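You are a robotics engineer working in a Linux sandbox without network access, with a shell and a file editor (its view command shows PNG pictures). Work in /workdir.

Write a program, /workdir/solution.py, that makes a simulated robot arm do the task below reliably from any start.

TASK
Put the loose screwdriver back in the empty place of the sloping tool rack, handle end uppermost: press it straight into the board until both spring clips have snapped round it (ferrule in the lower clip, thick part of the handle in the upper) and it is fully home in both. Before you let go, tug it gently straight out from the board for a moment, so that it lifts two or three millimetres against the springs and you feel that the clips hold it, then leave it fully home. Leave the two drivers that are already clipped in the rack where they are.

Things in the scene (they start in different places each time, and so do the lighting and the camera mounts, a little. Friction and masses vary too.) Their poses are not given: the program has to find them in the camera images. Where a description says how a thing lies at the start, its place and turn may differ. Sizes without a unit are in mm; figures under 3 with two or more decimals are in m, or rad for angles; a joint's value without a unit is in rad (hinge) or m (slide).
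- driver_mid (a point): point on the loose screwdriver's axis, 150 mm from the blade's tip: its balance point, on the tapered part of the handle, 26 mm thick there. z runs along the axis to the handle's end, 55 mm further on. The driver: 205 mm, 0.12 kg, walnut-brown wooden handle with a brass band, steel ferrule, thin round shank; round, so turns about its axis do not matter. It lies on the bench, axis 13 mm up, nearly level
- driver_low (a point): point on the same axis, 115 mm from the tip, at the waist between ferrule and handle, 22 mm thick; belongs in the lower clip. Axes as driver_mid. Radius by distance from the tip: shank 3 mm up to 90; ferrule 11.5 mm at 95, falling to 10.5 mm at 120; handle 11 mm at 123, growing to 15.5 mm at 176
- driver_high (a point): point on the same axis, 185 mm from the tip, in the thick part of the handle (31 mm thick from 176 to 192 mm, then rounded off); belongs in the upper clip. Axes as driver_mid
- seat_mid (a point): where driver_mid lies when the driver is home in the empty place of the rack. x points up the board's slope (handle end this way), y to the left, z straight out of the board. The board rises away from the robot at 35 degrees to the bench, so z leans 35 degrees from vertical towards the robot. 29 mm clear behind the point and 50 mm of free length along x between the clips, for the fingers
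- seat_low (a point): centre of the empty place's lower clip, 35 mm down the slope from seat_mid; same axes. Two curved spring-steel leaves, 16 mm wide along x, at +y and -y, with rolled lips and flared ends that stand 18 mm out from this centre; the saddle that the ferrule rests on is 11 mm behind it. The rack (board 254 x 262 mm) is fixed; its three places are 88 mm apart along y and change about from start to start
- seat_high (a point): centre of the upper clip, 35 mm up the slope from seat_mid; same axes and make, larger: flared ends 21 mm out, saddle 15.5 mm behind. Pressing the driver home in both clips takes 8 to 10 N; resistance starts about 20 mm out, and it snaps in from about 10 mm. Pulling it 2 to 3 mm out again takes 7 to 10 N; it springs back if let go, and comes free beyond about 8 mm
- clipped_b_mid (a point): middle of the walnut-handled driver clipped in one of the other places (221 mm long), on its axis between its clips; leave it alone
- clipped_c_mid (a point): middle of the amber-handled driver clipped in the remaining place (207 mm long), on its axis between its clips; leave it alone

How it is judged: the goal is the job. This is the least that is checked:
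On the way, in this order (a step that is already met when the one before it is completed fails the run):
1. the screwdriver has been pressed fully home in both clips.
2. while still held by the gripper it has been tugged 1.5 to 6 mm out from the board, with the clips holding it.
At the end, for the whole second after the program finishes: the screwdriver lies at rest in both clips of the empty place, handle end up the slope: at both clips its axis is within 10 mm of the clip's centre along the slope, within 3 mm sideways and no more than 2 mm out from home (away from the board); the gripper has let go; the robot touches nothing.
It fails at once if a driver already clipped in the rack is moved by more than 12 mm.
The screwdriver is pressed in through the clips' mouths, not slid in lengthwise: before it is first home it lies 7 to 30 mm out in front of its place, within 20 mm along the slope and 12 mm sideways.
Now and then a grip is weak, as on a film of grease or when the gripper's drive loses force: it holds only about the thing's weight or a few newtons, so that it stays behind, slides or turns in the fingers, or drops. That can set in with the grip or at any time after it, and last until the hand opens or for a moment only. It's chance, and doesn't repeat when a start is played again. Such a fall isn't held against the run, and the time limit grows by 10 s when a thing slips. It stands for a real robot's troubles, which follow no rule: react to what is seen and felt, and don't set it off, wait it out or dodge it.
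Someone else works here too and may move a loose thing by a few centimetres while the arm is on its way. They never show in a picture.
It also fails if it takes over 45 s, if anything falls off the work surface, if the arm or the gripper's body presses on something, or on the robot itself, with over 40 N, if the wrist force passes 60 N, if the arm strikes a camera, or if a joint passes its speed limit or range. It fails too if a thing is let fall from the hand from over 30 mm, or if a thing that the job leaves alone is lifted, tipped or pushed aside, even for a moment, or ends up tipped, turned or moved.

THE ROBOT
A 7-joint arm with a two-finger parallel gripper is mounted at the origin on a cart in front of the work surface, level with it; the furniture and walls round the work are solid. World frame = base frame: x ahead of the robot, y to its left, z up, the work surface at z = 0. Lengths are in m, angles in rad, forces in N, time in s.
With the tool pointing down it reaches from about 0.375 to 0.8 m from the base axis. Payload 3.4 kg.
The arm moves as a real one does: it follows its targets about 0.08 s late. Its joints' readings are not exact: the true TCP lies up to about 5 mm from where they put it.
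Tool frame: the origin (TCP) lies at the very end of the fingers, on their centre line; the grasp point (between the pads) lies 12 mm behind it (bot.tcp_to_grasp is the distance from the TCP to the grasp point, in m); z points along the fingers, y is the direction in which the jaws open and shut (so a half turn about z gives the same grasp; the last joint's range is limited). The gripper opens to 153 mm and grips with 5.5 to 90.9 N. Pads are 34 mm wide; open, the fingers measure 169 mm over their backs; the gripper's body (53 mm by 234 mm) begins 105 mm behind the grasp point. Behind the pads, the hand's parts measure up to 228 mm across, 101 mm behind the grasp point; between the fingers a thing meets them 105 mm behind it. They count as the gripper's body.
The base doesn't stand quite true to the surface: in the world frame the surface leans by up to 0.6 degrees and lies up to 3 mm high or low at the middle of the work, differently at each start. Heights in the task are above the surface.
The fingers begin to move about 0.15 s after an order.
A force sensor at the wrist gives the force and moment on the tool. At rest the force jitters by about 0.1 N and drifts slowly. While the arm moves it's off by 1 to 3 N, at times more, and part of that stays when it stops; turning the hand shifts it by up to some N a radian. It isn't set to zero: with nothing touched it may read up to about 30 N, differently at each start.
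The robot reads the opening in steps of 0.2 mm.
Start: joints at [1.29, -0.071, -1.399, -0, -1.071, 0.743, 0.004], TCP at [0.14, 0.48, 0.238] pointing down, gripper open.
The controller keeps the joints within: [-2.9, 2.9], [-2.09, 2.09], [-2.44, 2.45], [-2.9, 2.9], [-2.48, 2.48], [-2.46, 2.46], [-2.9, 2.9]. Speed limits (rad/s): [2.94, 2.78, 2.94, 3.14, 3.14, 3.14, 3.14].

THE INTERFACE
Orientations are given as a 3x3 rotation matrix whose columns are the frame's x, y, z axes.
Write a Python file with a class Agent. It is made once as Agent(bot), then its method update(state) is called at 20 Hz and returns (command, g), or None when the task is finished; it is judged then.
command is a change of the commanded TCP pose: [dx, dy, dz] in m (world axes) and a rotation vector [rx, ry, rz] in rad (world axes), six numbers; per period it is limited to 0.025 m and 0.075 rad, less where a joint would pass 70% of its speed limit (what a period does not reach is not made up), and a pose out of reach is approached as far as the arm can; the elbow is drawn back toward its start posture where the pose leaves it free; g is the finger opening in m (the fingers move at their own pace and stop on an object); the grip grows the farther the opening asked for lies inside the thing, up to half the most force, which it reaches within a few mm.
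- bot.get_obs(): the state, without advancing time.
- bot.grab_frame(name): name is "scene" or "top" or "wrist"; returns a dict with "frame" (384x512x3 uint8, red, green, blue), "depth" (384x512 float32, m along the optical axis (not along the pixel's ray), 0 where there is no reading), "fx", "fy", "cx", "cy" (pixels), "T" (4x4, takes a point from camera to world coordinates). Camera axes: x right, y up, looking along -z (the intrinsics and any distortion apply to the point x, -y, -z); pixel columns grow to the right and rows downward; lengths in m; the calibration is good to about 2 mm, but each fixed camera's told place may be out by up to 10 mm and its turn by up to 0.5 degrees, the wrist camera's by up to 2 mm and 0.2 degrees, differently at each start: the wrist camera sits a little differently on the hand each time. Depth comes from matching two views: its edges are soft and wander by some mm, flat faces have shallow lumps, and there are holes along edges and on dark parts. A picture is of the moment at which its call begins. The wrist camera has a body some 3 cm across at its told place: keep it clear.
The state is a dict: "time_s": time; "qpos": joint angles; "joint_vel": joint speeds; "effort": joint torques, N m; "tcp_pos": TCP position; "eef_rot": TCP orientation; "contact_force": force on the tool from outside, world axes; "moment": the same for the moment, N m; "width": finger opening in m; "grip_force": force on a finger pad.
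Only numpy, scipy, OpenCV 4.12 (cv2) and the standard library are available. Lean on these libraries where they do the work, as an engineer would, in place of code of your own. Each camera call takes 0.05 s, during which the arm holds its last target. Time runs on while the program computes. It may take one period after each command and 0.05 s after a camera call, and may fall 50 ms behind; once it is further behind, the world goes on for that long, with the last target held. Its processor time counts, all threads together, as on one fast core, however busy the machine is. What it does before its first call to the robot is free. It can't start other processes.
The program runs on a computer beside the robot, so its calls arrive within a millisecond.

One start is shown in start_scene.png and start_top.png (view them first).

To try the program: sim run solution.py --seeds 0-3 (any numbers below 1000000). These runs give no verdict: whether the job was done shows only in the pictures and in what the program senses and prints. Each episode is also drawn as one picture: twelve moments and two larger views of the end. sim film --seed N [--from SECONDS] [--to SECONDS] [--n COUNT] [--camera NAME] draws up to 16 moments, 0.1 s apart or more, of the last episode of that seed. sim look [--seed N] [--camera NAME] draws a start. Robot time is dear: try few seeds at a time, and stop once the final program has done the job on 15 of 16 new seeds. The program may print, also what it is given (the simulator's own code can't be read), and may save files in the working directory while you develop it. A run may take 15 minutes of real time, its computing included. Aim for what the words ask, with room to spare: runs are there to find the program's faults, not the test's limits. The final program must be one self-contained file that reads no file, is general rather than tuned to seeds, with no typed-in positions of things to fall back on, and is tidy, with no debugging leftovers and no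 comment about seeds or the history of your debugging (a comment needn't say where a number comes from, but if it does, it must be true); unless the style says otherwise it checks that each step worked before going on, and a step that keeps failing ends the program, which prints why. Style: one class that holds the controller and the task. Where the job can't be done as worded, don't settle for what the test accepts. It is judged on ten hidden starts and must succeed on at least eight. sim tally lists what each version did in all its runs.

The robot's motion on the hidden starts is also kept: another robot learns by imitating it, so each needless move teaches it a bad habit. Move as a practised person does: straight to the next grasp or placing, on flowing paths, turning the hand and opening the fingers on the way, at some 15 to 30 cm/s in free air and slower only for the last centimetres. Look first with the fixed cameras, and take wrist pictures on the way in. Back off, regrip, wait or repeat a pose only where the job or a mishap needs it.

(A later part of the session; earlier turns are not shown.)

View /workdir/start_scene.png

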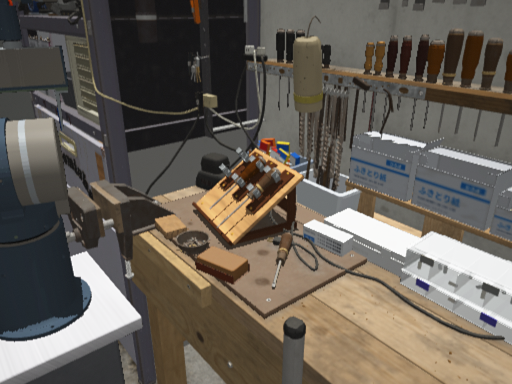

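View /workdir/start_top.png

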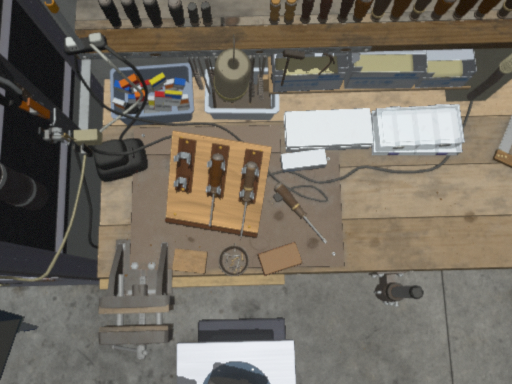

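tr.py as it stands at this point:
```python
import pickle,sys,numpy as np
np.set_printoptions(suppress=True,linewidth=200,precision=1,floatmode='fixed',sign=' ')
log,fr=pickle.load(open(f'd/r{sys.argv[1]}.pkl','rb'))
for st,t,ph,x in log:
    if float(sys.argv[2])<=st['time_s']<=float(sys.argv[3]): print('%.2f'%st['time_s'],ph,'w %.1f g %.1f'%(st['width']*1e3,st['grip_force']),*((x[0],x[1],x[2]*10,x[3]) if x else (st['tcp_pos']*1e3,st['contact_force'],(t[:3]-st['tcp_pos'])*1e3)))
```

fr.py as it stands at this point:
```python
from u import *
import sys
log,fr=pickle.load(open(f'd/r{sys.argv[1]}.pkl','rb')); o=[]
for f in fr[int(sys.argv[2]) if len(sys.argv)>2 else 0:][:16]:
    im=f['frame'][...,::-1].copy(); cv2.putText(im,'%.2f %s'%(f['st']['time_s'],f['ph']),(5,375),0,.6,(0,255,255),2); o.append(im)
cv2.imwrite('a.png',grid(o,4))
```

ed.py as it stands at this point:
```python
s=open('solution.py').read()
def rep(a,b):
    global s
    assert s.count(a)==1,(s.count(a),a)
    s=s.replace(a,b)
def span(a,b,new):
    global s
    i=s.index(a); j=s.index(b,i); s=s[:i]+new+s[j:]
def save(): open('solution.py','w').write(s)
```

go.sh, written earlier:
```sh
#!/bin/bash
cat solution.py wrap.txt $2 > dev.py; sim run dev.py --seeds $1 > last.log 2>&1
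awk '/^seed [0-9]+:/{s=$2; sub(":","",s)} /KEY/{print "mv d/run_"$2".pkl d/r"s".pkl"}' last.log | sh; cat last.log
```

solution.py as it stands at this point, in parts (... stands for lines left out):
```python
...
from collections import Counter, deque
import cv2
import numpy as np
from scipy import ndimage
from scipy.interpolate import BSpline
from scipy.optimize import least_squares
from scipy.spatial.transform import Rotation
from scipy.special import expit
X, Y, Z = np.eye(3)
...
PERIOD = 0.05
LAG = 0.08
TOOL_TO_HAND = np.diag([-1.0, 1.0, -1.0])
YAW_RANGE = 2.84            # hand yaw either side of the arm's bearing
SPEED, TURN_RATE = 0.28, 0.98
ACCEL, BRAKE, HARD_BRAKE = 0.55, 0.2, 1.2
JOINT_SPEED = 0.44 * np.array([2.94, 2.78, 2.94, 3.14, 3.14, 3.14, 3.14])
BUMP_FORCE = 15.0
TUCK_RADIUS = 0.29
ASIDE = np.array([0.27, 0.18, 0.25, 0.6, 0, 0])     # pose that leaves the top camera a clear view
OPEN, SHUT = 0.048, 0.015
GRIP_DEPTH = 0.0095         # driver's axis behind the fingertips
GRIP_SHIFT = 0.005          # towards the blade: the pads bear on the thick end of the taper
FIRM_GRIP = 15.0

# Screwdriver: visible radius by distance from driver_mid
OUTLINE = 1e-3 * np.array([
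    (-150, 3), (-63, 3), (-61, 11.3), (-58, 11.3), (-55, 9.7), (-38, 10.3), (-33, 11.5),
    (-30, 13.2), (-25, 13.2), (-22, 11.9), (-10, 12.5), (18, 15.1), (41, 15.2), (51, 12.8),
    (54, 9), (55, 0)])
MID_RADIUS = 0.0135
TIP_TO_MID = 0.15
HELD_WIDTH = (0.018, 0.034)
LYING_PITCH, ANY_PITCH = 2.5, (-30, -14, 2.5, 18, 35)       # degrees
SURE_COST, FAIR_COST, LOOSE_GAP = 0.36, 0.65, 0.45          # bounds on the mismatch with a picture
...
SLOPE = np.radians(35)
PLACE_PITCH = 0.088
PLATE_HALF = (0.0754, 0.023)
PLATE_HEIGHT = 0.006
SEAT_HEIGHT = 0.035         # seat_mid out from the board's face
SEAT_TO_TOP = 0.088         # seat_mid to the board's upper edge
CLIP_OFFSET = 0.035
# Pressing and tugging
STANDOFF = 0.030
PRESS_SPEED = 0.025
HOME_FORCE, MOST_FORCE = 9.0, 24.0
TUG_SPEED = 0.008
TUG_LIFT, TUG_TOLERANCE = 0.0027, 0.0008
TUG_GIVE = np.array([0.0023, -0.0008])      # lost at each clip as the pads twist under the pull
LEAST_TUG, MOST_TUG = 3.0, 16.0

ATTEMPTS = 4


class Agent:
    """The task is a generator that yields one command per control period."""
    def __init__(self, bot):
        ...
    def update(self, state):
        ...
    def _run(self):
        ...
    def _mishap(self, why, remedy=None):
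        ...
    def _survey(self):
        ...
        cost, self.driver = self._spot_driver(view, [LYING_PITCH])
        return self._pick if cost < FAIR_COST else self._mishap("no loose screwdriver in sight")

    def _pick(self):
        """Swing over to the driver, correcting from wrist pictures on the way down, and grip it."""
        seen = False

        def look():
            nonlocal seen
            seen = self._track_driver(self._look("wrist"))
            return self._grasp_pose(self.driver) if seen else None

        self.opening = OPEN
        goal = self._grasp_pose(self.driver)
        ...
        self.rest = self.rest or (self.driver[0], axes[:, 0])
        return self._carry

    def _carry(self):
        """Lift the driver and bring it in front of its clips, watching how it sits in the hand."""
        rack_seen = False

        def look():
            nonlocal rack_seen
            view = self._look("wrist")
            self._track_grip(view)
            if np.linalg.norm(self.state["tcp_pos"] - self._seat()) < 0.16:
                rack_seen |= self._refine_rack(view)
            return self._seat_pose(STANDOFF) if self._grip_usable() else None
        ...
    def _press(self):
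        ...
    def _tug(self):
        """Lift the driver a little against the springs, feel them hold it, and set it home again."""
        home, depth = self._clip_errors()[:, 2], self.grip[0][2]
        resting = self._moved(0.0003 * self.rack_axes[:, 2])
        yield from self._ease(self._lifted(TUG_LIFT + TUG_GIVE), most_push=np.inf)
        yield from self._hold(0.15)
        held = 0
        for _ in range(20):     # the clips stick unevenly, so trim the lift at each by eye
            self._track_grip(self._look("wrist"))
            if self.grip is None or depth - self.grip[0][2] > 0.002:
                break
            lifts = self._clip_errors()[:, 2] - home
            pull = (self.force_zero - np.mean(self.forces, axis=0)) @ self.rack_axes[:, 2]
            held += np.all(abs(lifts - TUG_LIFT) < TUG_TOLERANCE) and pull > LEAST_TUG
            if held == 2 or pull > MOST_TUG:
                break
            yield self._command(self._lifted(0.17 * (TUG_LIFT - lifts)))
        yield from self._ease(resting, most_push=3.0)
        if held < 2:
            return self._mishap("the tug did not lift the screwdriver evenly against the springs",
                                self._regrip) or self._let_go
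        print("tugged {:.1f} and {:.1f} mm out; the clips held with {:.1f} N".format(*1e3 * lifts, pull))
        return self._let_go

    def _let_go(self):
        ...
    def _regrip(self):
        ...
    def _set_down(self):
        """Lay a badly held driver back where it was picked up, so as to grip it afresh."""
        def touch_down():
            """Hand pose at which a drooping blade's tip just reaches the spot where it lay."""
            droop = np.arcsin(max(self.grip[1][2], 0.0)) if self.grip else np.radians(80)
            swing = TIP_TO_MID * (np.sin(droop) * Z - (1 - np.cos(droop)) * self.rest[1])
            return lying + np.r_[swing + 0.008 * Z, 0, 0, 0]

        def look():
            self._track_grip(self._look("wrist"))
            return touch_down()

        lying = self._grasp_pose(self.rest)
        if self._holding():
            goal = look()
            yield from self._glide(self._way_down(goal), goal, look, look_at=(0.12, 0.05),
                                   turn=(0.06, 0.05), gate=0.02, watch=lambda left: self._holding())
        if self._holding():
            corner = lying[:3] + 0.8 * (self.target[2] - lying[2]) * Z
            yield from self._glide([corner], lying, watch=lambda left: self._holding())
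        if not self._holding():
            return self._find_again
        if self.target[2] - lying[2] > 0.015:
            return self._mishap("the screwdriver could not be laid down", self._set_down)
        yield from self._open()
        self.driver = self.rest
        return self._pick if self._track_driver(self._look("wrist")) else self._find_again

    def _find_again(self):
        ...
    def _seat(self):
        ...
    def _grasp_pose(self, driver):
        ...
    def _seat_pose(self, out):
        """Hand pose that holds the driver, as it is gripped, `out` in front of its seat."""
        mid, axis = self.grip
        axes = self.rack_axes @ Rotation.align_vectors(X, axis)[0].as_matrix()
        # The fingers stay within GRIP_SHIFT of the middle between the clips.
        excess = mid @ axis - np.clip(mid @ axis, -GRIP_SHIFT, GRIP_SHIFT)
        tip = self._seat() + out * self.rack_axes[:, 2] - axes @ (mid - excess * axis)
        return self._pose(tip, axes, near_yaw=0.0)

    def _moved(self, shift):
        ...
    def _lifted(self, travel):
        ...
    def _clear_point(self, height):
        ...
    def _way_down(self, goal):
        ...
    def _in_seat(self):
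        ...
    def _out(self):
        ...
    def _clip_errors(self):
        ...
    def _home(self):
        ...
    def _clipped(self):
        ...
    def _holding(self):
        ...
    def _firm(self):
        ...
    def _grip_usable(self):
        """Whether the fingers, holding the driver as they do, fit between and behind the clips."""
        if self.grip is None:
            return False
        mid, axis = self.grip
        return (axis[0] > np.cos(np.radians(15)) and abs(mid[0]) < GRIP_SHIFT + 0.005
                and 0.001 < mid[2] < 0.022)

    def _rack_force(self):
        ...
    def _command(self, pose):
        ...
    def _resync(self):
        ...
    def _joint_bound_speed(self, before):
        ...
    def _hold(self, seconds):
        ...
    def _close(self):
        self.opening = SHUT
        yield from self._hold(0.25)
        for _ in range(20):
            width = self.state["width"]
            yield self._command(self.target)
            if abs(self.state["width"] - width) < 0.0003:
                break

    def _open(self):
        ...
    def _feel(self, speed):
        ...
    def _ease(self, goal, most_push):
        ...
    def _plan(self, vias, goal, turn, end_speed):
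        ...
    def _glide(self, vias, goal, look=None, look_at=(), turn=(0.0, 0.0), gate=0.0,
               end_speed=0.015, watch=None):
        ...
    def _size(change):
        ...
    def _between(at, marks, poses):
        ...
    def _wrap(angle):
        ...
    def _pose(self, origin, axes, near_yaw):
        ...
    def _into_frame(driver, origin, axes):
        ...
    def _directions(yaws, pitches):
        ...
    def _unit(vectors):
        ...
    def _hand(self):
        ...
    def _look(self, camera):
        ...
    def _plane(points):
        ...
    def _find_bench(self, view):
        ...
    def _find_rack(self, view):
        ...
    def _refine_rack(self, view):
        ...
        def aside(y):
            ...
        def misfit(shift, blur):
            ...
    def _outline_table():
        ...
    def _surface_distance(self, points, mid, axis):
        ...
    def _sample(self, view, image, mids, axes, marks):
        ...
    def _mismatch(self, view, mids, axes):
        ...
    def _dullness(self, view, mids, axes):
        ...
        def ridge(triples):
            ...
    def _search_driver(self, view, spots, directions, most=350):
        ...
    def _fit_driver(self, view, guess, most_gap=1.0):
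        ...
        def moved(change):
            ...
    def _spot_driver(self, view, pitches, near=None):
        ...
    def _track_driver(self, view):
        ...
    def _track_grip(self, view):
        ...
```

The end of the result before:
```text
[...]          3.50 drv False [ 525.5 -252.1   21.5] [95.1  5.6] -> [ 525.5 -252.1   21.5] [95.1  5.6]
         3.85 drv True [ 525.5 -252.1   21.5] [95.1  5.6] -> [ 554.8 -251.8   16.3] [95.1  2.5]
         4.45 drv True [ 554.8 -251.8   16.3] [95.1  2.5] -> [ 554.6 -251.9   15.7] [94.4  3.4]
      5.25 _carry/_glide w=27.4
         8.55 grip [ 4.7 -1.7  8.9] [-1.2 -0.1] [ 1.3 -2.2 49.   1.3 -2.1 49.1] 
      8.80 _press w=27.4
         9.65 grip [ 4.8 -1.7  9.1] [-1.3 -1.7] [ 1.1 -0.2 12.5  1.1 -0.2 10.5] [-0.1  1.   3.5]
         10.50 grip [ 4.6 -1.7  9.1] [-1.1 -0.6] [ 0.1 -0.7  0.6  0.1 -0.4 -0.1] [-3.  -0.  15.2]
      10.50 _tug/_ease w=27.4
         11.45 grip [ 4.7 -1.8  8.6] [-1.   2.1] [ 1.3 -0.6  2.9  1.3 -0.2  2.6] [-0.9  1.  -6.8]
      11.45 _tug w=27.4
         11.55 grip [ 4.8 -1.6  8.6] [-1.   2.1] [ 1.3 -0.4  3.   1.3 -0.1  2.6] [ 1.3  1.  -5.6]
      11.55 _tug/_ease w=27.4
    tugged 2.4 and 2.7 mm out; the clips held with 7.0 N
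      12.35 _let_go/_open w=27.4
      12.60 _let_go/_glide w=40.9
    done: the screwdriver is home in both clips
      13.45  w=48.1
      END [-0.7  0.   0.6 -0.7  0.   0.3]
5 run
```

```bash
cd /workdir; grep 'seed\|\]  $' last.log | head -40; python3 tr.py 11 4.9 10.3; python3 tr.py 12 4.0 8.2 | awk 'NR<16||NR%3==0'; python3 fr.py 13; cp a.png b.png; python3 fr.py 11; python3 -c "
import cv2,numpy as np; cv2.imwrite('a.png',np.vstack([cv2.imread('a.png')[:1152],cv2.imread('b.png')[:384]]))"
```

View /workdir/a.png

```text
seed 9: ran (15.67 s, 0.07 s of it while the program computed)
         5.38 grip [ 5.6 -1.9  9.3] [ 4.  -0.1]  
         6.83 grip [ 5.7 -1.9  9.3] [ 3.9 -0.2]  
         7.83 grip [ 5.4 -2.1  9.3] [ 4.  -0.1]  
         8.43 grip [ 5.3 -1.9  9.2] [ 4.1 -0. ]  
seed 10: ran (13.65 s, 0.1 s of it while the program computed)
         5.30 grip [5.5 0.6 9.2] [0.4 0. ]  
         6.15 grip [5.4 0.6 9.3] [ 0.5 -0. ]  
         6.75 grip [5.6 0.6 9.2] [0.5 0.1]  
         7.10 grip [5.2 0.6 9.2] [0.5 0. ]  
seed 11: ran (25.06 s, 0.06 s of it while the program computed)
         5.76 grip [10.  -1.6  7.8] [ 0.6 -0.1]  
         6.41 grip [10.  -1.5  7.7] [ 0.5 -0.1]  
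         6.56 grip [ 9.9 -1.7  7.7] [ 0.7 -0.2]  
         7.51 grip [10.  -1.6  7.8] [ 0.6 -0.2]  
         7.96 grip [ 9.9 -1.6  7.7] [ 0.7 -0.1]  
         10.31 grip [ 5.1 -1.6 10.6] [0.3 0.3]  
         10.96 grip [ 5.  -1.7 10.6] [0.4 0.2]  
         12.01 grip [ 4.9 -1.5 10.7] [0.2 0.2]  
         12.36 grip [ 4.9 -1.6 10.6] [0.5 0.1]  
seed 12: ran (14.17 s, 0.12 s of it while the program computed)
         4.87 grip [ 8.3 -0.4  8.3] [-0.8 -0.3]  
         5.97 grip [ 8.3 -0.4  8.3] [-0.6 -0.5]  
         7.02 grip [ 8.4 -0.6  8.3] [-0.8 -0.4]  
         7.52 grip [ 8.2 -0.4  8.4] [-0.6 -0.4]  
seed 13: ran (14.8 s, 0.1 s of it while the program computed)
         5.60 grip [ 4.9 -1.7  8.8] [-1.2 -0. ]  
         7.00 grip [ 4.7 -1.7  8.8] [-1.  -0.1]  
         7.80 grip [ 4.6 -1.8  8.9] [-1.1 -0.2]  
         8.20 grip [ 4.7 -1.7  8.9] [-1.2 -0. ]  
seed 9 drawn, picture: /workdir/pics/film_34_9.png
seed 10 drawn, picture: /workdir/pics/film_34_10.png
seed 11 drawn, picture: /workdir/pics/film_34_11.png
seed 12 drawn, picture: /workdir/pics/film_34_12.png
seed 13 drawn, picture: /workdir/pics/film_34_13.png
4.91 _pick/_glide w 48.1 g 0.0 [ 445.8 -224.8    7.5] [-4.0  4.1 -3.8] [ 0.0 -0.6 -4.3]
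4.96 _pick/_glide w 48.1 g 0.0 [ 445.9 -224.8    5.7] [-3.4  3.3 -3.6] [-0.0 -0.6 -3.4]
5.01 _pick/_glide w 48.1 g 0.0 [ 445.9 -224.9    4.4] [-4.1  3.3 -3.3] [-0.1 -0.5 -2.1]
5.06 _pick/_close/_hold w 48.1 g 0.0 [ 446.0 -225.0    3.5] [-4.1  3.5 -3.1] [-0.2 -0.5 -1.2]
5.11 _pick/_close/_hold w 48.1 g 0.0 [ 446.0 -225.0    3.1] [-4.3  3.8 -3.0] [-0.2 -0.4 -0.8]
5.16 _pick/_close/_hold w 48.1 g 0.0 [ 446.1 -225.0    3.1] [-3.7  3.8 -3.0] [-0.2 -0.4 -0.8]
5.21 _pick/_close/_hold w 48.1 g 0.0 [ 446.1 -225.0    3.1] [-4.1  3.9 -2.9] [-0.3 -0.4 -0.8]
5.26 _pick/_close/_hold w 43.2 g 0.0 [ 446.1 -225.1    3.1] [-4.0  3.6 -2.9] [-0.3 -0.4 -0.8]
5.31 _pick/_close w 34.3 g 0.0 [ 446.2 -225.1    3.1] [-3.9  3.5 -2.9] [-0.3 -0.3 -0.8]
5.36 _pick/_close w 27.1 g 45.4 [ 446.2 -225.1    3.1] [-4.2  3.7 -3.0] [-0.4 -0.3 -0.8]
5.41 _carry/_glide w 27.1 g 45.3 [ 446.3 -225.1    3.1] [-4.3  3.6 -2.8] [-0.4 -0.3  0.6]
5.46 _carry/_glide w 27.1 g 45.3 [ 446.3 -225.1    3.1] [-4.2  3.8 -3.1] [-0.4 -0.3  3.3]
5.51 _carry/_glide w 27.1 g 45.3 [ 446.2 -225.1    3.3] [-3.6  3.9 -4.8] [-0.4 -0.2  7.3]
5.56 _carry/_glide w 25.6 g 45.4 [ 445.5 -224.9    4.3] [-3.8  2.4 -5.1] [ 0.3 -0.4 11.7]
5.61 _carry/_glide w 25.6 g 45.4 [ 444.4 -224.5    7.0] [-4.7  4.1 -5.3] [ 1.4 -0.7 15.9]
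5.66 _carry/_glide w 25.6 g 45.4 [ 443.9 -224.3   11.6] [-4.1  4.4 -6.9] [ 2.0 -0.6 19.5]
5.71 _carry/_glide w 25.6 g 45.4 [ 444.0 -224.5   18.2] [-5.0  2.5 -6.2] [  1.9   0.1  28.4]
5.76 _carry/_glide w 25.6 g 45.4 [ 444.3 -224.7   26.5] [-3.5  1.3 -6.4] [  1.7   1.9  38.8]
5.86 _carry/_glide w 25.6 g 45.4 [ 446.7 -225.2   48.4] [-2.1  1.3 -3.0] [-0.7  3.9 30.7]
5.91 _carry/_glide w 25.6 g 45.4 [ 447.4 -224.5   59.4] [-1.8  4.7 -6.4] [-1.3  4.9 33.2]
5.96 _carry/_glide w 25.6 g 45.4 [ 446.0 -222.7   72.5] [-4.6  3.3 -5.7] [  0.3   5.1  32.8]
6.01 _carry/_glide w 25.6 g 45.4 [ 446.3 -221.5   87.0] [-3.9  3.2 -6.2] [  0.1   6.1  30.6]
6.06 _carry/_glide w 25.6 g 45.4 [ 447.6 -220.2  101.5] [-3.8  3.5 -3.5] [-0.9  7.2 27.7]
6.11 _carry/_glide w 25.6 g 45.4 [ 448.7 -218.4  115.2] [-4.5  3.9 -2.6] [-1.7  8.1 25.1]
6.16 _carry/_glide w 25.6 g 45.4 [ 449.3 -215.9  127.8] [-2.3  2.6 -3.3] [-2.1  8.6 23.0]
6.21 _carry/_glide w 25.6 g 45.4 [ 449.6 -212.9  139.2] [-3.6  4.4 -3.2] [-2.1  8.8 21.3]
6.26 _carry/_glide w 25.6 g 45.4 [ 449.7 -209.6  149.8] [-3.2  3.5 -4.7] [-1.9  9.0 19.9]
6.31 _carry/_glide w 25.6 g 45.4 [ 449.9 -206.2  159.9] [-4.1  3.8 -4.9] [-1.7  9.3 18.4]
6.36 _carry/_glide w 25.6 g 45.4 [ 450.4 -202.7  169.5] [-3.8  2.3 -4.2] [-1.6 12.0 20.4]
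6.41 _carry/_glide w 25.6 g 45.4 [ 450.5 -198.9  178.7] [-4.0  3.3 -5.4] [-1.4 11.6 16.7]
6.51 _carry/_glide w 25.6 g 45.4 [ 451.2 -190.2  195.1] [-5.4  5.6 -3.9] [-1.9  3.7  1.3]
6.56 _set_down/_glide w 25.6 g 45.4 [ 451.8 -187.0  199.5] [-4.1  5.0 -3.1] [-1.3  0.6  0.6]
6.66 _set_down/_glide w 25.6 g 45.4 [ 451.3 -184.6  201.9] [-4.8  5.4 -3.7] [-1.1 -4.1 -1.7]
6.71 _set_down/_glide w 25.6 g 45.4 [ 450.7 -185.3  200.6] [-3.3  5.1 -5.4] [-0.9 -7.1 -0.4]
6.76 _set_down/_glide w 25.6 g 45.4 [ 449.7 -187.5  198.9] [-3.6  5.9 -4.4] [-0.5 -9.8  1.3]
6.81 _set_down/_glide w 25.6 g 45.4 [ 448.3 -191.0  197.2] [-3.6  6.2 -5.5] [  0.4 -10.6   3.0]
6.86 _set_down/_glide w 25.6 g 45.4 [ 447.3 -195.5  196.0] [-4.1  4.9 -5.0] [ 1.0 -9.8  4.1]
6.91 _set_down/_glide w 25.6 g 45.4 [ 446.5 -200.6  195.6] [-2.9  2.8 -3.9] [ 1.4 -8.1  3.2]
6.96 _set_down/_glide w 25.6 g 45.4 [ 445.8 -205.4  195.6] [-3.1  3.4 -4.5] [ 1.7 -6.2 -0.9]
7.01 _set_down/_glide w 25.6 g 45.4 [ 445.9 -209.5  195.6] [-5.0  3.3 -4.0] [ 1.3 -4.5 -6.9]
7.06 _set_down/_glide w 25.6 g 45.4 [ 447.1 -212.6  195.2] [-4.8  3.5 -3.1] [ -0.1  -3.4 -14.0]
7.11 _set_down/_glide w 25.6 g 45.4 [ 448.7 -214.9  192.8] [-4.6  3.6 -2.3] [ -2.0  -2.8 -19.8]
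7.16 _set_down/_glide w 25.6 g 45.4 [ 449.5 -216.6  187.4] [-4.9  4.2 -2.4] [ -2.9  -2.3 -22.3]
7.21 _set_down/_glide w 25.6 g 45.4 [ 448.9 -217.9  179.2] [-4.0  3.3 -3.6] [ -2.4  -2.0 -21.5]
7.26 _set_down/_glide w 25.6 g 45.4 [ 447.2 -218.6  169.4] [-3.5  4.6 -4.4] [ -0.8  -2.0 -18.5]
7.31 _set_down/_glide w 25.6 g 45.4 [ 444.8 -218.6  159.3] [-5.6  3.3 -6.0] [  1.6  -2.6 -14.8]
7.36 _set_down/_glide w 25.6 g 45.4 [ 442.7 -218.2  150.2] [-5.7  5.1 -7.7] [  3.6  -3.5 -11.9]
7.41 _set_down/_glide w 25.6 g 45.4 [ 442.1 -218.1  142.5] [-5.8  4.3 -6.7] [  4.1  -4.1 -10.8]
7.46 _set_down/_glide w 25.6 g 45.4 [ 442.5 -218.5  136.2] [-4.9  4.1 -5.3] [  3.6  -4.4 -14.8]
7.51 _set_down/_glide w 25.6 g 45.4 [ 443.9 -219.4  130.4] [-5.7  5.7 -3.8] [  2.2  -4.1 -20.3]
7.61 _set_down/_glide w 25.6 g 45.4 [ 446.0 -221.9  118.0] [-5.2  4.3 -5.0] [  0.0  -2.0 -15.6]
7.66 _set_down/_glide w 25.6 g 45.4 [ 446.0 -222.6  112.0] [-4.4  5.1 -2.6] [ -0.0  -1.6 -17.8]
7.71 _set_down/_glide w 25.6 g 45.4 [ 446.3 -222.6  104.3] [-4.0  4.5 -3.4] [ -0.3  -1.8 -18.7]
7.76 _set_down/_glide w 25.6 g 45.4 [ 446.2 -222.7   95.9] [-4.1  3.6 -2.5] [ -0.3  -1.9 -18.7]
7.81 _set_down/_glide w 25.6 g 45.4 [ 445.6 -223.0   87.2] [-2.7  4.1 -2.8] [  0.3  -1.9 -17.9]
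7.86 _set_down/_glide w 25.6 g 45.4 [ 445.0 -223.4   78.5] [-4.0  2.9 -4.2] [  0.9  -1.6 -16.7]
7.91 _set_down/_glide w 25.6 g 45.4 [ 444.9 -224.2   70.3] [-4.8  2.1 -5.0] [  1.0  -0.9 -18.7]
7.96 _set_down/_glide w 25.6 g 45.4 [ 444.8 -225.3   62.5] [-4.9  4.8 -4.5] [  1.0  -0.0 -20.0]
8.06 _set_down/_glide w 25.6 g 45.4 [ 443.2 -224.8   48.1] [-4.7  3.0 -5.1] [  2.6  -0.5 -11.1]
8.11 _set_down/_glide w 25.6 g 45.4 [ 443.1 -224.1   43.1] [-4.4  4.5 -4.5] [  2.8  -1.3 -11.0]
8.16 _set_down/_glide w 25.6 g 45.4 [ 444.5 -224.1   38.1] [-2.2  3.8 -4.8] [  1.3  -1.3 -10.5]
8.21 _set_down/_glide w 25.6 g 45.4 [ 445.3 -224.1   33.3] [-3.5  3.7 -4.2] [ 0.5 -1.3 -9.7]
8.26 _set_down/_glide w 25.6 g 45.4 [ 445.6 -224.0   28.8] [-3.9  3.6 -4.6] [ 0.3 -1.4 -8.6]
8.31 _set_down/_glide w 25.6 g 45.4 [ 445.8 -224.1   24.7] [-3.0  3.8 -4.8] [ 0.1 -1.4 -7.4]
8.36 _set_down/_glide w 25.6 g 45.4 [ 446.0 -224.1   21.0] [-4.2  3.0 -4.7] [-0.1 -1.3 -6.2]
8.41 _set_down/_glide w 25.6 g 45.4 [ 446.1 -224.1   17.8] [-3.9  3.6 -4.3] [-0.3 -1.3 -4.9]
8.46 _set_down/_glide w 25.6 g 45.4 [ 446.2 -224.1   15.2] [-4.0  3.8 -4.7] [-0.3 -1.3 -3.6]
8.51 _set_down/_glide w 25.6 g 45.4 [ 446.2 -224.1   13.0] [-3.4  3.8 -5.3] [-0.3 -1.3 -2.4]
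8.56 _set_down/_glide w 25.6 g 45.4 [ 446.2 -224.1   11.4] [-4.0  3.5 -4.8] [-0.3 -1.3 -1.1]
8.61 _set_down/_glide w 25.6 g 45.4 [ 446.1 -224.3   10.3] [-4.2  3.6 -4.6] [-0.3 -1.2 -1.3]
8.66 _set_down/_glide w 25.6 g 45.4 [ 446.1 -224.5    9.6] [-3.9  4.2 -4.2] [-0.3 -1.0 -3.3]
8.71 _set_down/_glide w 25.6 g 45.4 [ 446.5 -224.8    9.1] [-4.6  3.9 -4.0] [-0.7 -0.6 -4.6]
8.76 _set_down/_glide w 25.6 g 45.4 [ 447.2 -225.3    8.0] [-4.0  3.7 -3.8] [-1.4 -0.2 -4.9]
8.81 _set_down/_glide w 25.6 g 45.4 [ 447.4 -225.4    6.1] [-3.7  3.4 -3.4] [-1.5  0.0 -3.8]
8.86 _set_down/_glide w 25.6 g 45.4 [ 446.8 -225.2    3.9] [-3.2  3.2 -3.7] [-0.9 -0.2 -1.6]
8.91 _set_down/_glide w 25.6 g 45.4 [ 446.7 -225.2    3.0] [-7.8 11.3 49.1] [ 0.1 -0.0  0.9]
8.96 _set_down/_open w 25.6 g 45.4 [ 446.9 -225.3    3.2] [-7.0  6.6 16.3] [-0.1  0.1  0.7]
9.01 _set_down/_open w 25.6 g 45.3 [ 447.2 -225.5    3.5] [-4.6  3.9  0.4] [-0.4  0.3  0.4]
9.06 _set_down/_open w 25.6 g 45.3 [ 447.3 -225.5    3.5] [-4.7  4.2  1.3] [-0.5  0.3  0.4]
9.11 _set_down/_open w 25.6 g 45.3 [ 447.3 -225.5    3.4] [-4.7  4.5  5.0] [-0.5  0.3  0.5]
9.16 _set_down/_open w 30.4 g 0.0 [ 447.2 -225.5    3.3] [-3.6  3.3 -3.2] [-0.4  0.3  0.6]
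9.21 _set_down/_open w 39.4 g 0.0 [ 447.2 -225.5    3.2] [-3.8  3.2 -3.0] [-0.4  0.3  0.7]
9.26 _pick/_glide w 44.9 g 0.0 [ 447.1 -225.5    3.1] [-3.7  3.8 -3.1] [-2.1 -2.2  0.2]
9.36 _pick/_glide w 47.6 g 0.0 [ 447.1 -225.5    3.1] [-3.6  4.3 -3.2] [-3.9 -3.8 -0.3]
9.46 _pick/_glide w 47.9 g 0.0 [ 445.4 -227.1    2.5] [-3.5  4.1 -2.9] [-3.1 -2.7 -0.3]
9.51 _pick/_glide w 48.1 g 0.0 [ 444.2 -228.0    2.0] [-3.3  3.8 -3.6] [-2.2 -1.7  0.2]
9.56 _pick/_glide w 48.1 g 0.0 [ 443.0 -229.0    1.4] [-3.9  3.1 -3.6] [-1.2 -0.6  0.7]
9.61 _pick/_close/_hold w 48.1 g 0.0 [ 441.7 -229.6    0.9] [-4.2  3.7 -3.1] [ 0.0 -0.0  1.2]
9.66 _pick/_close/_hold w 48.1 g 0.0 [ 440.9 -229.7    0.7] [-3.6  3.6 -3.1] [ 0.8  0.1  1.4]
9.71 _pick/_close/_hold w 48.1 g 0.0 [ 440.8 -229.5    0.8] [-4.0  4.2 -3.1] [ 1.0 -0.1  1.4]
9.76 _pick/_close/_hold w 48.1 g 0.0 [ 441.0 -229.5    0.9] [-4.0  4.1 -2.9] [ 0.8 -0.1  1.2]
9.81 _pick/_close/_hold w 43.2 g 0.0 [ 441.0 -229.5    1.0] [-3.5  3.9 -2.6] [ 0.7 -0.1  1.2]
9.86 _pick/_close w 34.3 g 0.0 [ 441.1 -229.4    1.0] [-4.1  4.4 -2.6] [ 0.7 -0.2  1.2]
9.91 _pick/_close w 27.6 g 45.4 [ 441.2 -229.4    1.0] [-3.8  3.6 -3.2] [ 0.5 -0.3  1.1]
9.96 _carry/_glide w 27.6 g 45.3 [ 441.3 -229.3    1.1] [-4.1  4.1 -3.4] [ 0.4 -0.3  2.5]
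10.01 _carry/_glide w 27.6 g 45.3 [ 441.4 -229.2    1.1] [-4.0  4.2 -4.0] [ 0.3 -0.4  5.1]
10.06 _carry/_glide w 27.6 g 45.3 [ 441.5 -229.2    1.5] [-3.6  3.8 -4.4] [ 0.3 -0.4  8.8]
10.11 _carry/_glide w 27.6 g 45.3 [ 441.0 -228.9    3.0] [-3.2  4.3 -5.0] [ 0.7 -0.6 12.9]
10.16 _carry/_glide w 27.6 g 45.3 [ 440.4 -228.5    5.9] [-3.8  4.3 -4.9] [ 1.4 -0.8 16.8]
10.21 _carry/_glide w 27.6 g 45.3 [ 440.2 -228.4   10.7] [-3.4  3.3 -6.6] [ 1.6 -0.8 20.4]
10.26 _carry/_glide w 27.6 g 45.3 [ 440.4 -228.4   17.1] [-2.8  4.1 -5.4] [ 1.5 -0.1 29.3]
4.02 _pick/_glide w 48.1 g 0.0 [ 497.5 -124.4   14.4] [ 2.3  7.3 -1.5] [ 0.2 -0.4 -4.6]
4.07 _pick/_glide w 48.1 g 0.0 [ 497.6 -124.5   12.3] [ 1.8  7.5 -1.8] [ 0.1 -0.3 -3.5]
4.12 _pick/_glide w 48.1 g 0.0 [ 497.7 -124.5   10.7] [ 1.9  6.5 -1.9] [ 0.1 -0.3 -2.4]
4.17 _pick/_close/_hold w 48.1 g 0.0 [ 497.8 -124.6    9.6] [ 1.6  6.7 -2.0] [-0.0 -0.2 -1.3]
4.22 _pick/_close/_hold w 48.1 g 0.0 [ 497.9 -124.6    8.9] [ 1.8  6.9 -1.9] [-0.1 -0.2 -0.6]
4.27 _pick/_close/_hold w 48.1 g 0.0 [ 497.9 -124.7    8.7] [ 1.8  6.8 -1.8] [-0.1 -0.1 -0.4]
4.32 _pick/_close/_hold w 48.1 g 0.0 [ 498.0 -124.7    8.7] [ 2.1  7.0 -1.9] [-0.2 -0.1 -0.4]
4.37 _pick/_close/_hold w 43.2 g 0.0 [ 498.0 -124.7    8.7] [ 2.2  6.7 -1.8] [-0.2 -0.1 -0.4]
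4.42 _pick/_close w 34.3 g 0.0 [ 498.0 -124.7    8.7] [ 2.2  6.8 -1.8] [-0.3 -0.1 -0.4]
4.47 _pick/_close w 27.6 g 45.4 [ 498.1 -124.7    8.7] [ 2.6  6.5 -1.7] [-0.3 -0.0 -0.4]
4.52 _carry/_glide w 27.4 g 45.3 [ 498.1 -124.7    8.7] [ 2.2  6.9 -2.0] [-0.3 -0.0  1.0]
4.57 _carry/_glide w 27.4 g 45.3 [ 498.1 -124.7    8.7] [ 2.0  6.9 -2.0] [-0.3 -0.0  3.8]
4.62 _carry/_glide w 27.4 g 45.3 [ 498.1 -124.8    8.8] [ 2.2  6.5 -3.3] [-0.4  0.0  7.7]
4.67 _carry/_glide w 26.0 g 45.4 [ 497.5 -124.6    9.9] [ 2.2  6.3 -4.7] [ 0.3 -0.0 12.2]
4.72 _carry/_glide w 26.0 g 45.4 [ 496.3 -124.2   12.5] [ 1.8  6.2 -4.8] [ 1.4 -0.2 16.4]
4.87 _carry/_glide w 26.0 g 45.4 [ 496.3 -123.9   32.0] [ 2.7  6.2 -5.2] [  1.5   2.6  39.3]
5.07 _carry/_glide w 26.0 g 45.4 [ 497.9 -120.3   77.7] [ 0.3  6.5 -3.8] [  0.1   5.2  30.9]
5.22 _carry/_glide w 26.0 g 45.4 [ 500.5 -113.5  117.7] [ 0.9  7.3 -2.6] [-2.1  7.5 22.9]
5.37 _carry/_glide w 26.0 g 45.4 [ 501.5 -104.8  149.3] [ 1.7  7.1 -3.4] [-2.4 10.4 18.4]
5.52 _carry/_glide w 26.0 g 45.4 [501.6 -93.1 174.9] [ 2.2  7.0 -2.0] [-1.7 13.4 15.2]
5.67 _carry/_glide w 26.0 g 45.4 [502.1 -78.0 197.1] [ 1.6  5.6 -5.1] [-1.2 15.9 10.9]
5.82 _carry/_glide w 26.0 g 45.4 [503.0 -60.2 214.3] [ 1.9  7.3 -2.1] [-1.0 18.5  6.9]
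5.97 _carry/_glide w 26.0 g 45.4 [503.9 -39.9 226.7] [ 2.4  5.6 -3.1] [-0.1 30.0  5.1]
6.17 _carry/_glide w 26.0 g 45.4 [506.0  -8.9 236.2] [ 2.4  6.5 -1.3] [-0.8 24.8 -1.9]
6.32 _carry/_glide w 26.0 g 45.4 [ 506.7   18.9  238.1] [ 1.0  6.3 -3.4] [ 0.2 25.1 -5.0]
6.47 _carry/_glide w 26.0 g 45.4 [ 507.6   46.8  236.2] [ 2.9  7.6 -3.3] [ 1.6 22.1 -5.7]
6.62 _carry/_glide w 26.0 g 45.4 [ 508.9   71.1  233.1] [ 2.4  7.8 -3.2] [ 2.8 17.1 -5.6]
6.77 _carry/_glide w 26.0 g 45.4 [ 511.4   90.6  230.4] [ 2.8  7.5 -1.7] [ 2.8 12.8 -6.1]
6.92 _carry/_glide w 26.0 g 45.4 [ 513.8  106.4  227.1] [ 2.7  9.1 -1.8] [ 3.2 10.5 -6.6]
7.12 _carry/_glide w 26.0 g 45.4 [ 518.5  125.2  222.7] [ 2.6  8.3 -3.2] [ 3.5  7.8 -3.5]
7.27 _carry/_glide w 26.0 g 45.4 [ 522.4  135.2  222.2] [ 1.1  6.7 -2.5] [ 4.3  8.9 -5.0]
7.42 _carry/_glide w 26.0 g 45.4 [ 528.5  147.9  220.7] [ 2.9  5.2 -1.0] [  7.3  12.0 -14.5]
7.62 _carry/_glide w 26.0 g 45.4 [ 540.4  168.6  201.8] [ 1.2  8.2 -2.0] [  8.9   3.5 -14.7]
7.77 _carry/_glide w 26.0 g 45.4 [ 550.2  174.3  187.1] [ 3.3  7.5 -2.9] [  7.2   0.7 -12.2]
7.97 _carry/_glide w 26.0 g 45.4 [ 560.8  174.9  171.2] [ 2.2  7.5 -3.3] [ 3.9  0.3 -6.8]
8.12 _carry/_glide w 26.0 g 45.4 [ 565.5  174.7  164.6] [ 2.2  7.5 -3.2] [ 1.2  0.1 -2.9]
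```

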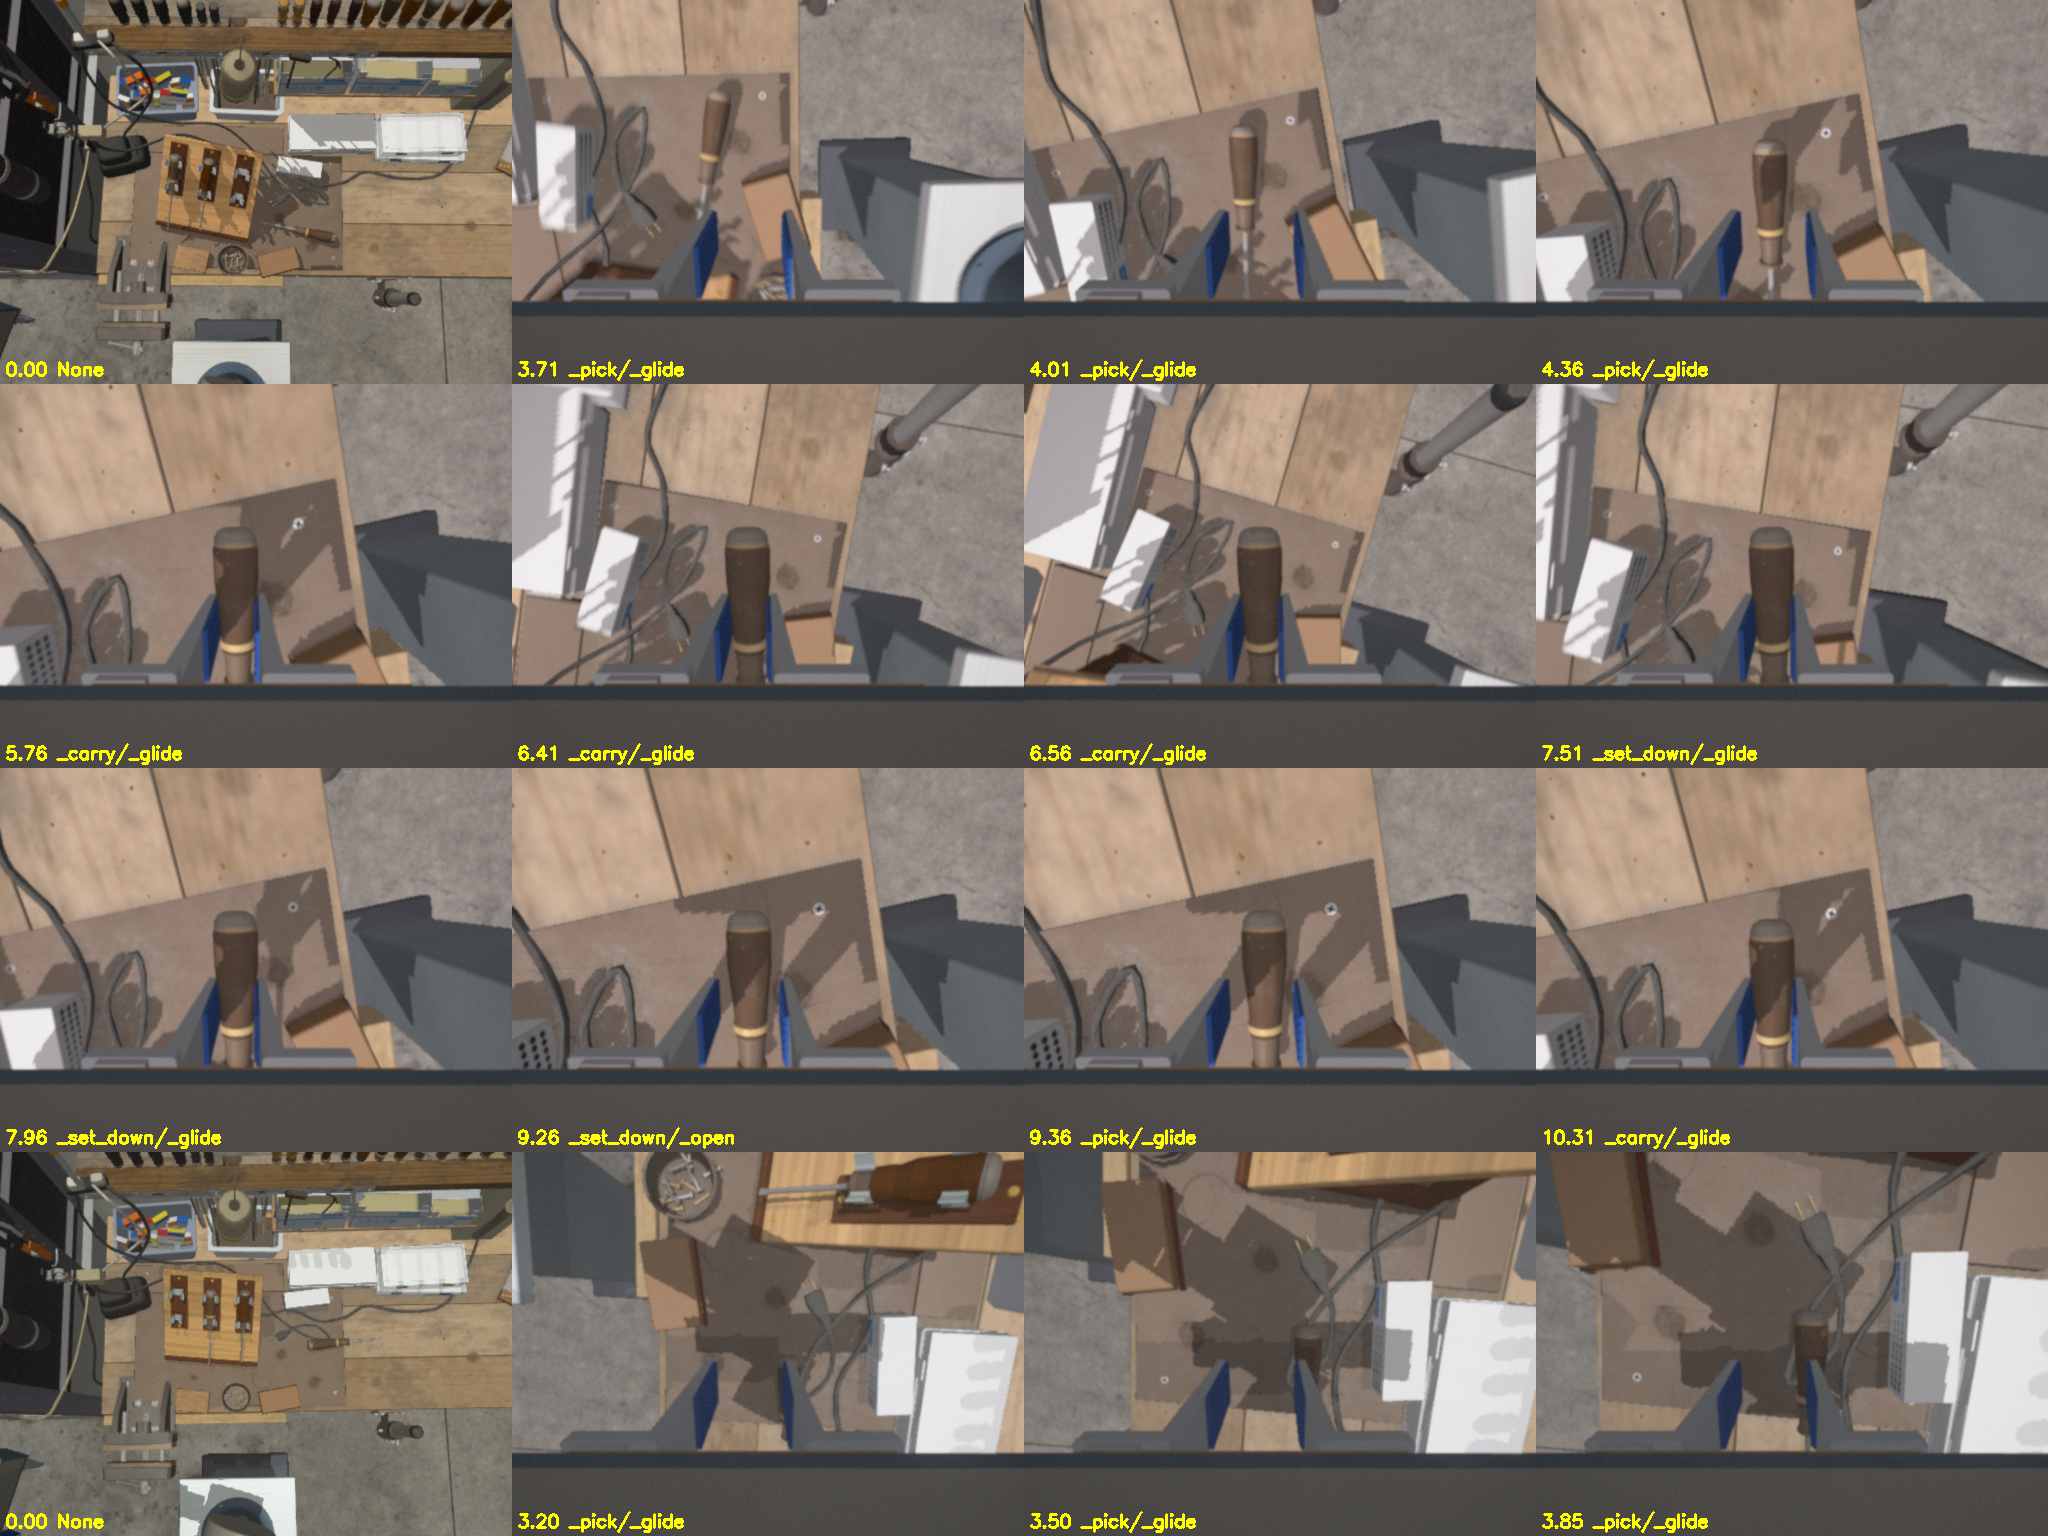

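```bash
cd /workdir; cat > e7.py <<'E'
from ed import *
rep("GRIP_SHIFT = 0.005 ","GRIP_SHIFT = 0.008 ")
rep("FIRM_GRIP =","FINGER_PLAY = 0.0045        # how far off the middle between the clips the fingers may go\nFIRM_GRIP =")
rep("        # The fingers stay within GRIP_SHIFT of the middle between the clips.\n","")
rep("-GRIP_SHIFT, GRIP_SHIFT)","-FINGER_PLAY, FINGER_PLAY)")
rep("abs(mid[0]) < GRIP_SHIFT + 0.005","abs(mid[0]) < FINGER_PLAY + 0.007")
rep("        held = 0\n        for _ in range(20):","        held, pulls = 0, []\n        for _ in range(14):")
span("            pull = (self.force_zero","                break\n            yield self._command(self._lifted",'''            pulls.append((self.force_zero - np.mean(self.forces, axis=0)) @ self.rack_axes[:, 2])
            gripped = max(pulls) > LEAST_TUG and pulls[-1] > LEAST_TUG / 2
            held += gripped and np.all(abs(lifts - TUG_LIFT) < TUG_TOLERANCE)
            if held == 2 or pulls[-1] > MOST_TUG:
''')
rep("*1e3 * lifts, pull))","*1e3 * lifts, max(pulls)))")
rep("MOST_TUG = 3.0,","MOST_TUG = 3.5,")
span("        def touch_down():","        def look():\n            self._track_grip",'''        def touch_down():
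            """Hand pose at which a drooping blade's tip hangs just over the spot where it lay."""
            mid, axis = self.grip or (np.zeros(3), self._directions([0], [80])[0])
            tip = mid - TIP_TO_MID * axis
            lowest = min(tip[2], mid[2] + OUTLINE[-1, 0] * axis[2])
            shift = (GRIP_SHIFT - TIP_TO_MID - tip[0]) * self.rest[1] + max(GRIP_DEPTH - lowest, 0) * Z
            return lying + np.r_[shift, 0, 0, 0]

''')
rep("        lying = self._grasp_pose(self.rest)\n","        lying = self._grasp_pose(self.rest) + np.r_[0.005 * Z, 0, 0, 0]\n")
span("        if self._holding():\n            corner","        if not self._holding():",'''        if self.grip is None or abs(self.grip[1][2]) > 0.08:
            lying[2] += 0.005
            if self._holding():     # swing down round the end that touches, so that the driver levels
                corner = lying[:3] + 0.8 * (self.target[2] - lying[2]) * Z
                yield from self._glide([corner], lying, watch=lambda left: self._holding())
''')
rep("self.target[2] - lying[2] > 0.015","self.target[2] - lying[2] > 0.02")
save()
E
python3 e7.py; for s in 4 11-12 14-16; do ./go.sh $s | grep -v 'rack True\|_close\|_hold\|drawn\|\]  $\|drv True\|KEY\|_let_go\|_tug\|_pick'; done
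```

```text
seed 4: ran (17.12 s, 0.07 s of it while the program computed)
  peaks (forces smoothed over 0.04 s; joint_speed as a share of its limit): {'wrist_N': 12.41, 'joint_speed': 0.54}
  printed:
      4.78 _carry/_glide w=27.3
    5.3 s: the screwdriver slipped or caught on the way
      5.28 _set_down/_glide w=26.0
      6.08 _set_down/_open w=26.0
      7.08 _carry/_glide w=27.1
         10.82 grip [ 8.4 -0.8  7.9] [ 0.9 -0.2] [ 6.7 -2.6 45.7  6.7 -2.4 45.5] 
      11.07 _press w=27.1
         11.93 grip [ 8.5 -0.8  8.2] [ 1.  -2.6] [ 6.3 -0.2 13.1  6.3  0.  10.1] [ 1.  -0.4  7.3]
         12.82 grip [ 8.6 -0.8  8.1] [ 0.8 -0.6] [ 5.4 -0.6  0.3  5.4 -0.6 -0.4] [-2.2  0.9 11.4]
         13.78 grip [ 8.4 -0.8  7.8] [0.6 2.5] [ 5.9 -0.4  2.4  5.9 -0.7  2.4] [-1.1  1.2 -5.3]
         13.88 grip [ 8.6 -0.8  7.8] [0.6 2.3] [ 6.1 -0.5  2.6  6.1 -0.8  2.3] [ 0.6  1.2 -5. ]
    tugged 2.3 and 2.7 mm out; the clips held with 7.2 N
    done: the screwdriver is home in both clips
      15.78  w=48.1
      END [ 3.8 -0.5  0.2  3.8 -0.1 -0.1]
1 run
seed 11: ran (14.41 s, 0.11 s of it while the program computed)
  peaks (forces smoothed over 0.04 s; joint_speed as a share of its limit): {'wrist_N': 13.53, 'joint_speed': 0.35}
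  printed:
      5.41 _carry/_glide w=26.8
         8.16 grip [ 8.8 -1.4  8.5] [-0.5 -0.1] [ 4.9  0.7 46.3  4.9  0.7 46.3] 
      8.41 _press w=26.8
         9.26 grip [ 8.7 -1.5  8.6] [-0.6 -2.2] [ 5.2  0.5 12.7  5.2  0.3 10.2] [0.6 0.3 4.6]
         10.16 grip [ 8.6 -1.5  8.7] [-0.4 -0.5] [ 3.8  0.2  0.2  3.8  0.2 -0.2] [-2.6 -0.8 13.4]
         11.11 grip [ 8.8 -1.5  8.5] [-0.3  1.6] [5.2 0.3 3.3 5.2 0.4 2.4] [-1.  -1.4 -5. ]
         11.21 grip [ 8.8 -1.5  8.5] [-0.3  1.4] [5.2 0.3 3.3 5.2 0.4 2.3] [ 1.4 -1.4 -4.8]
    tugged 3.1 and 2.5 mm out; the clips held with 6.5 N
    done: the screwdriver is home in both clips
      13.06  w=48.1
      END [ 3.2  0.1  0.2  3.2 -0.   0.1]
seed 12: ran (22.3 s, 0.1 s of it while the program computed)
  peaks (forces smoothed over 0.04 s; joint_speed as a share of its limit): {'wrist_N': 14.99, 'joint_speed': 0.66}
  printed:
      4.50 _carry/_glide w=27.1
    7.6 s: the screwdriver slipped or caught on the way
      7.60 _set_down/_glide w=25.6
      11.30 _set_down/_open w=25.6
      12.35 _carry/_glide w=27.4
         15.65 grip [ 7.4 -0.5 10. ] [ 0.6 -0.2] [ 4.5 -0.8 47.4  4.5 -1.  47.5] 
      15.90 _press w=27.4
         16.75 grip [ 7.6 -0.6 10.4] [ 0.7 -3.9] [ 3.6  0.3 13.5  3.4  0.3  9.1] [ 0.9 -1.2  7.2]
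         17.60 grip [ 7.3 -0.5 10.1] [ 0.7 -0.8] [ 2.3 -0.1  0.4  2.3 -0.1 -0.4] [-2.4 -2.6 13.1]
         18.55 grip [ 7.5 -0.6  9.8] [0.8 2.5] [ 3.4 -0.   2.   3.4  0.1  2.3] [-1.3 -2.  -7.2]
         18.65 grip [ 7.4 -0.6  9.8] [0.8 2.5] [3.2 0.  2.1 3.2 0.2 2.4] [ 0.1 -2.1 -7.1]
         18.75 grip [ 7.6 -0.7  9.8] [0.7 2.4] [3.3 0.  2.3 3.3 0.2 2.4] [ 1.3 -2.4 -7.5]
         18.85 grip [ 7.4 -0.7  9.7] [0.7 2.6] [3.1 0.  2.4 3.1 0.1 2.6] [ 1.4 -2.5 -9.1]
         18.95 grip [ 7.4 -0.6  9.7] [0.9 2.7] [ 3.1 -0.1  2.5  3.1  0.3  2.6] [ 1.3 -2.4 -9. ]
    tugged 2.1 and 2.9 mm out; the clips held with 8.5 N
    done: the screwdriver is home in both clips
      20.95  w=48.1
      END [2.3 0.2 0.5 2.3 0.1 0. ]
2 run
seed 14: ran (13.25 s, 0.1 s of it while the program computed)
  peaks (forces smoothed over 0.04 s; joint_speed as a share of its limit): {'wrist_N': 17.36, 'joint_speed': 0.38}
  printed:
      4.80 _carry/_glide w=27.0
         6.95 grip [ 8.1 -1.1  9.3] [-0.4 -0.2] [ 4.2 -0.9 49.   4.2 -0.8 49. ] 
      7.25 _press w=27.0
         8.10 grip [ 8.  -1.1  9.5] [-0.7 -2.3] [ 4.1  0.2 12.4  4.1 -0.2  9.9] [0.5 0.4 4. ]
         8.95 grip [ 7.9 -1.1  9.5] [-0.6 -0.5] [ 3.5  0.1  0.4  3.5 -0.1  0.1] [-3.1 -0.3 15. ]
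         9.90 grip [ 7.9 -1.1  9.2] [-0.1  2.7] [4.  0.1 2.4 4.  0.4 2.9] [-0.9 -1.1 -6.4]
         10.00 grip [ 8.  -1.1  9.1] [-0.3  2.6] [4.1 0.2 2.4 4.1 0.3 2.8] [ 0.6 -1.  -6.1]
    tugged 2.0 and 2.7 mm out; the clips held with 8.3 N
    done: the screwdriver is home in both clips
      11.90  w=48.1
      END [2.7 0.4 0.6 2.7 0.2 0.3]
seed 15: ran (13.6 s, 0.1 s of it while the program computed)
  peaks (forces smoothed over 0.04 s; joint_speed as a share of its limit): {'wrist_N': 14.79, 'joint_speed': 0.58}
  printed:
      4.60 _carry/_glide w=27.1
         7.30 grip [7.6 1.1 8.6] [0.3 0.2] [ 4.2 -0.2 50.4  4.2 -0.6 50.7] 
      7.60 _press w=27.1
         8.45 grip [7.8 1.1 8.7] [ 0. -2.] [ 3.9  0.6 12.7  3.8  0.2 10.1] [-0.1 -2.   4.4]
         9.30 grip [7.6 1.1 8.6] [ 0.3 -0.4] [ 3.   0.   0.5  3.  -0.  -0.2] [-2.3 -3.1 10.2]
         10.25 grip [7.7 1.1 8.4] [0.4 2.5] [4.4 0.3 2.7 4.4 0.2 2.7] [-1.  -2.4 -6.4]
         10.35 grip [7.6 1.2 8.4] [0.5 2.6] [4.3 0.3 2.7 4.3 0.3 2.7] [ 0.5 -2.  -6.3]
    tugged 2.2 and 2.9 mm out; the clips held with 8.2 N
    done: the screwdriver is home in both clips
      12.25  w=48.1
      END [2.  0.6 0.5 2.  0.2 0.3]
seed 16: ran (13.82 s, 0.12 s of it while the program computed)
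  peaks (forces smoothed over 0.04 s; joint_speed as a share of its limit): {'wrist_N': 13.11, 'joint_speed': 0.32}; upsets: ['driver was moved 20 mm at 2.4 s']
  printed:
      5.02 _carry/_glide w=26.8
         7.62 grip [ 8.3 -0.5  9.3] [-0.1  0.2] [ 3.9 -0.6 45.1  3.9 -0.3 45.1] 
      7.87 _press w=26.8
         8.72 grip [ 8.3 -0.5  9.4] [-0.5 -2.2] [ 4.2  0.4 12.4  4.1 -0.1  9.6] [0.4 0.7 7.3]
         9.52 grip [ 8.2 -0.4  9.4] [-0.3 -0.1] [ 3.5  0.1  0.5  3.5 -0.2  0.2] [-2.5  0.3 11.6]
         10.47 grip [ 8.3 -0.4  9.1] [0.1 2.8] [4.8 0.1 2.9 4.8 0.2 3.2] [-0.9  0.9 -6.4]
         10.57 grip [ 8.3 -0.4  9.2] [0.1 2.7] [4.7 0.1 3.  4.7 0.2 3.1] [ 1.1  0.9 -6.3]
    tugged 2.5 and 2.8 mm out; the clips held with 8.1 N
    done: the screwdriver is home in both clips
      12.47  w=48.1
      END [2.9 0.  0.4 2.9 0.3 0.3]
3 run
```

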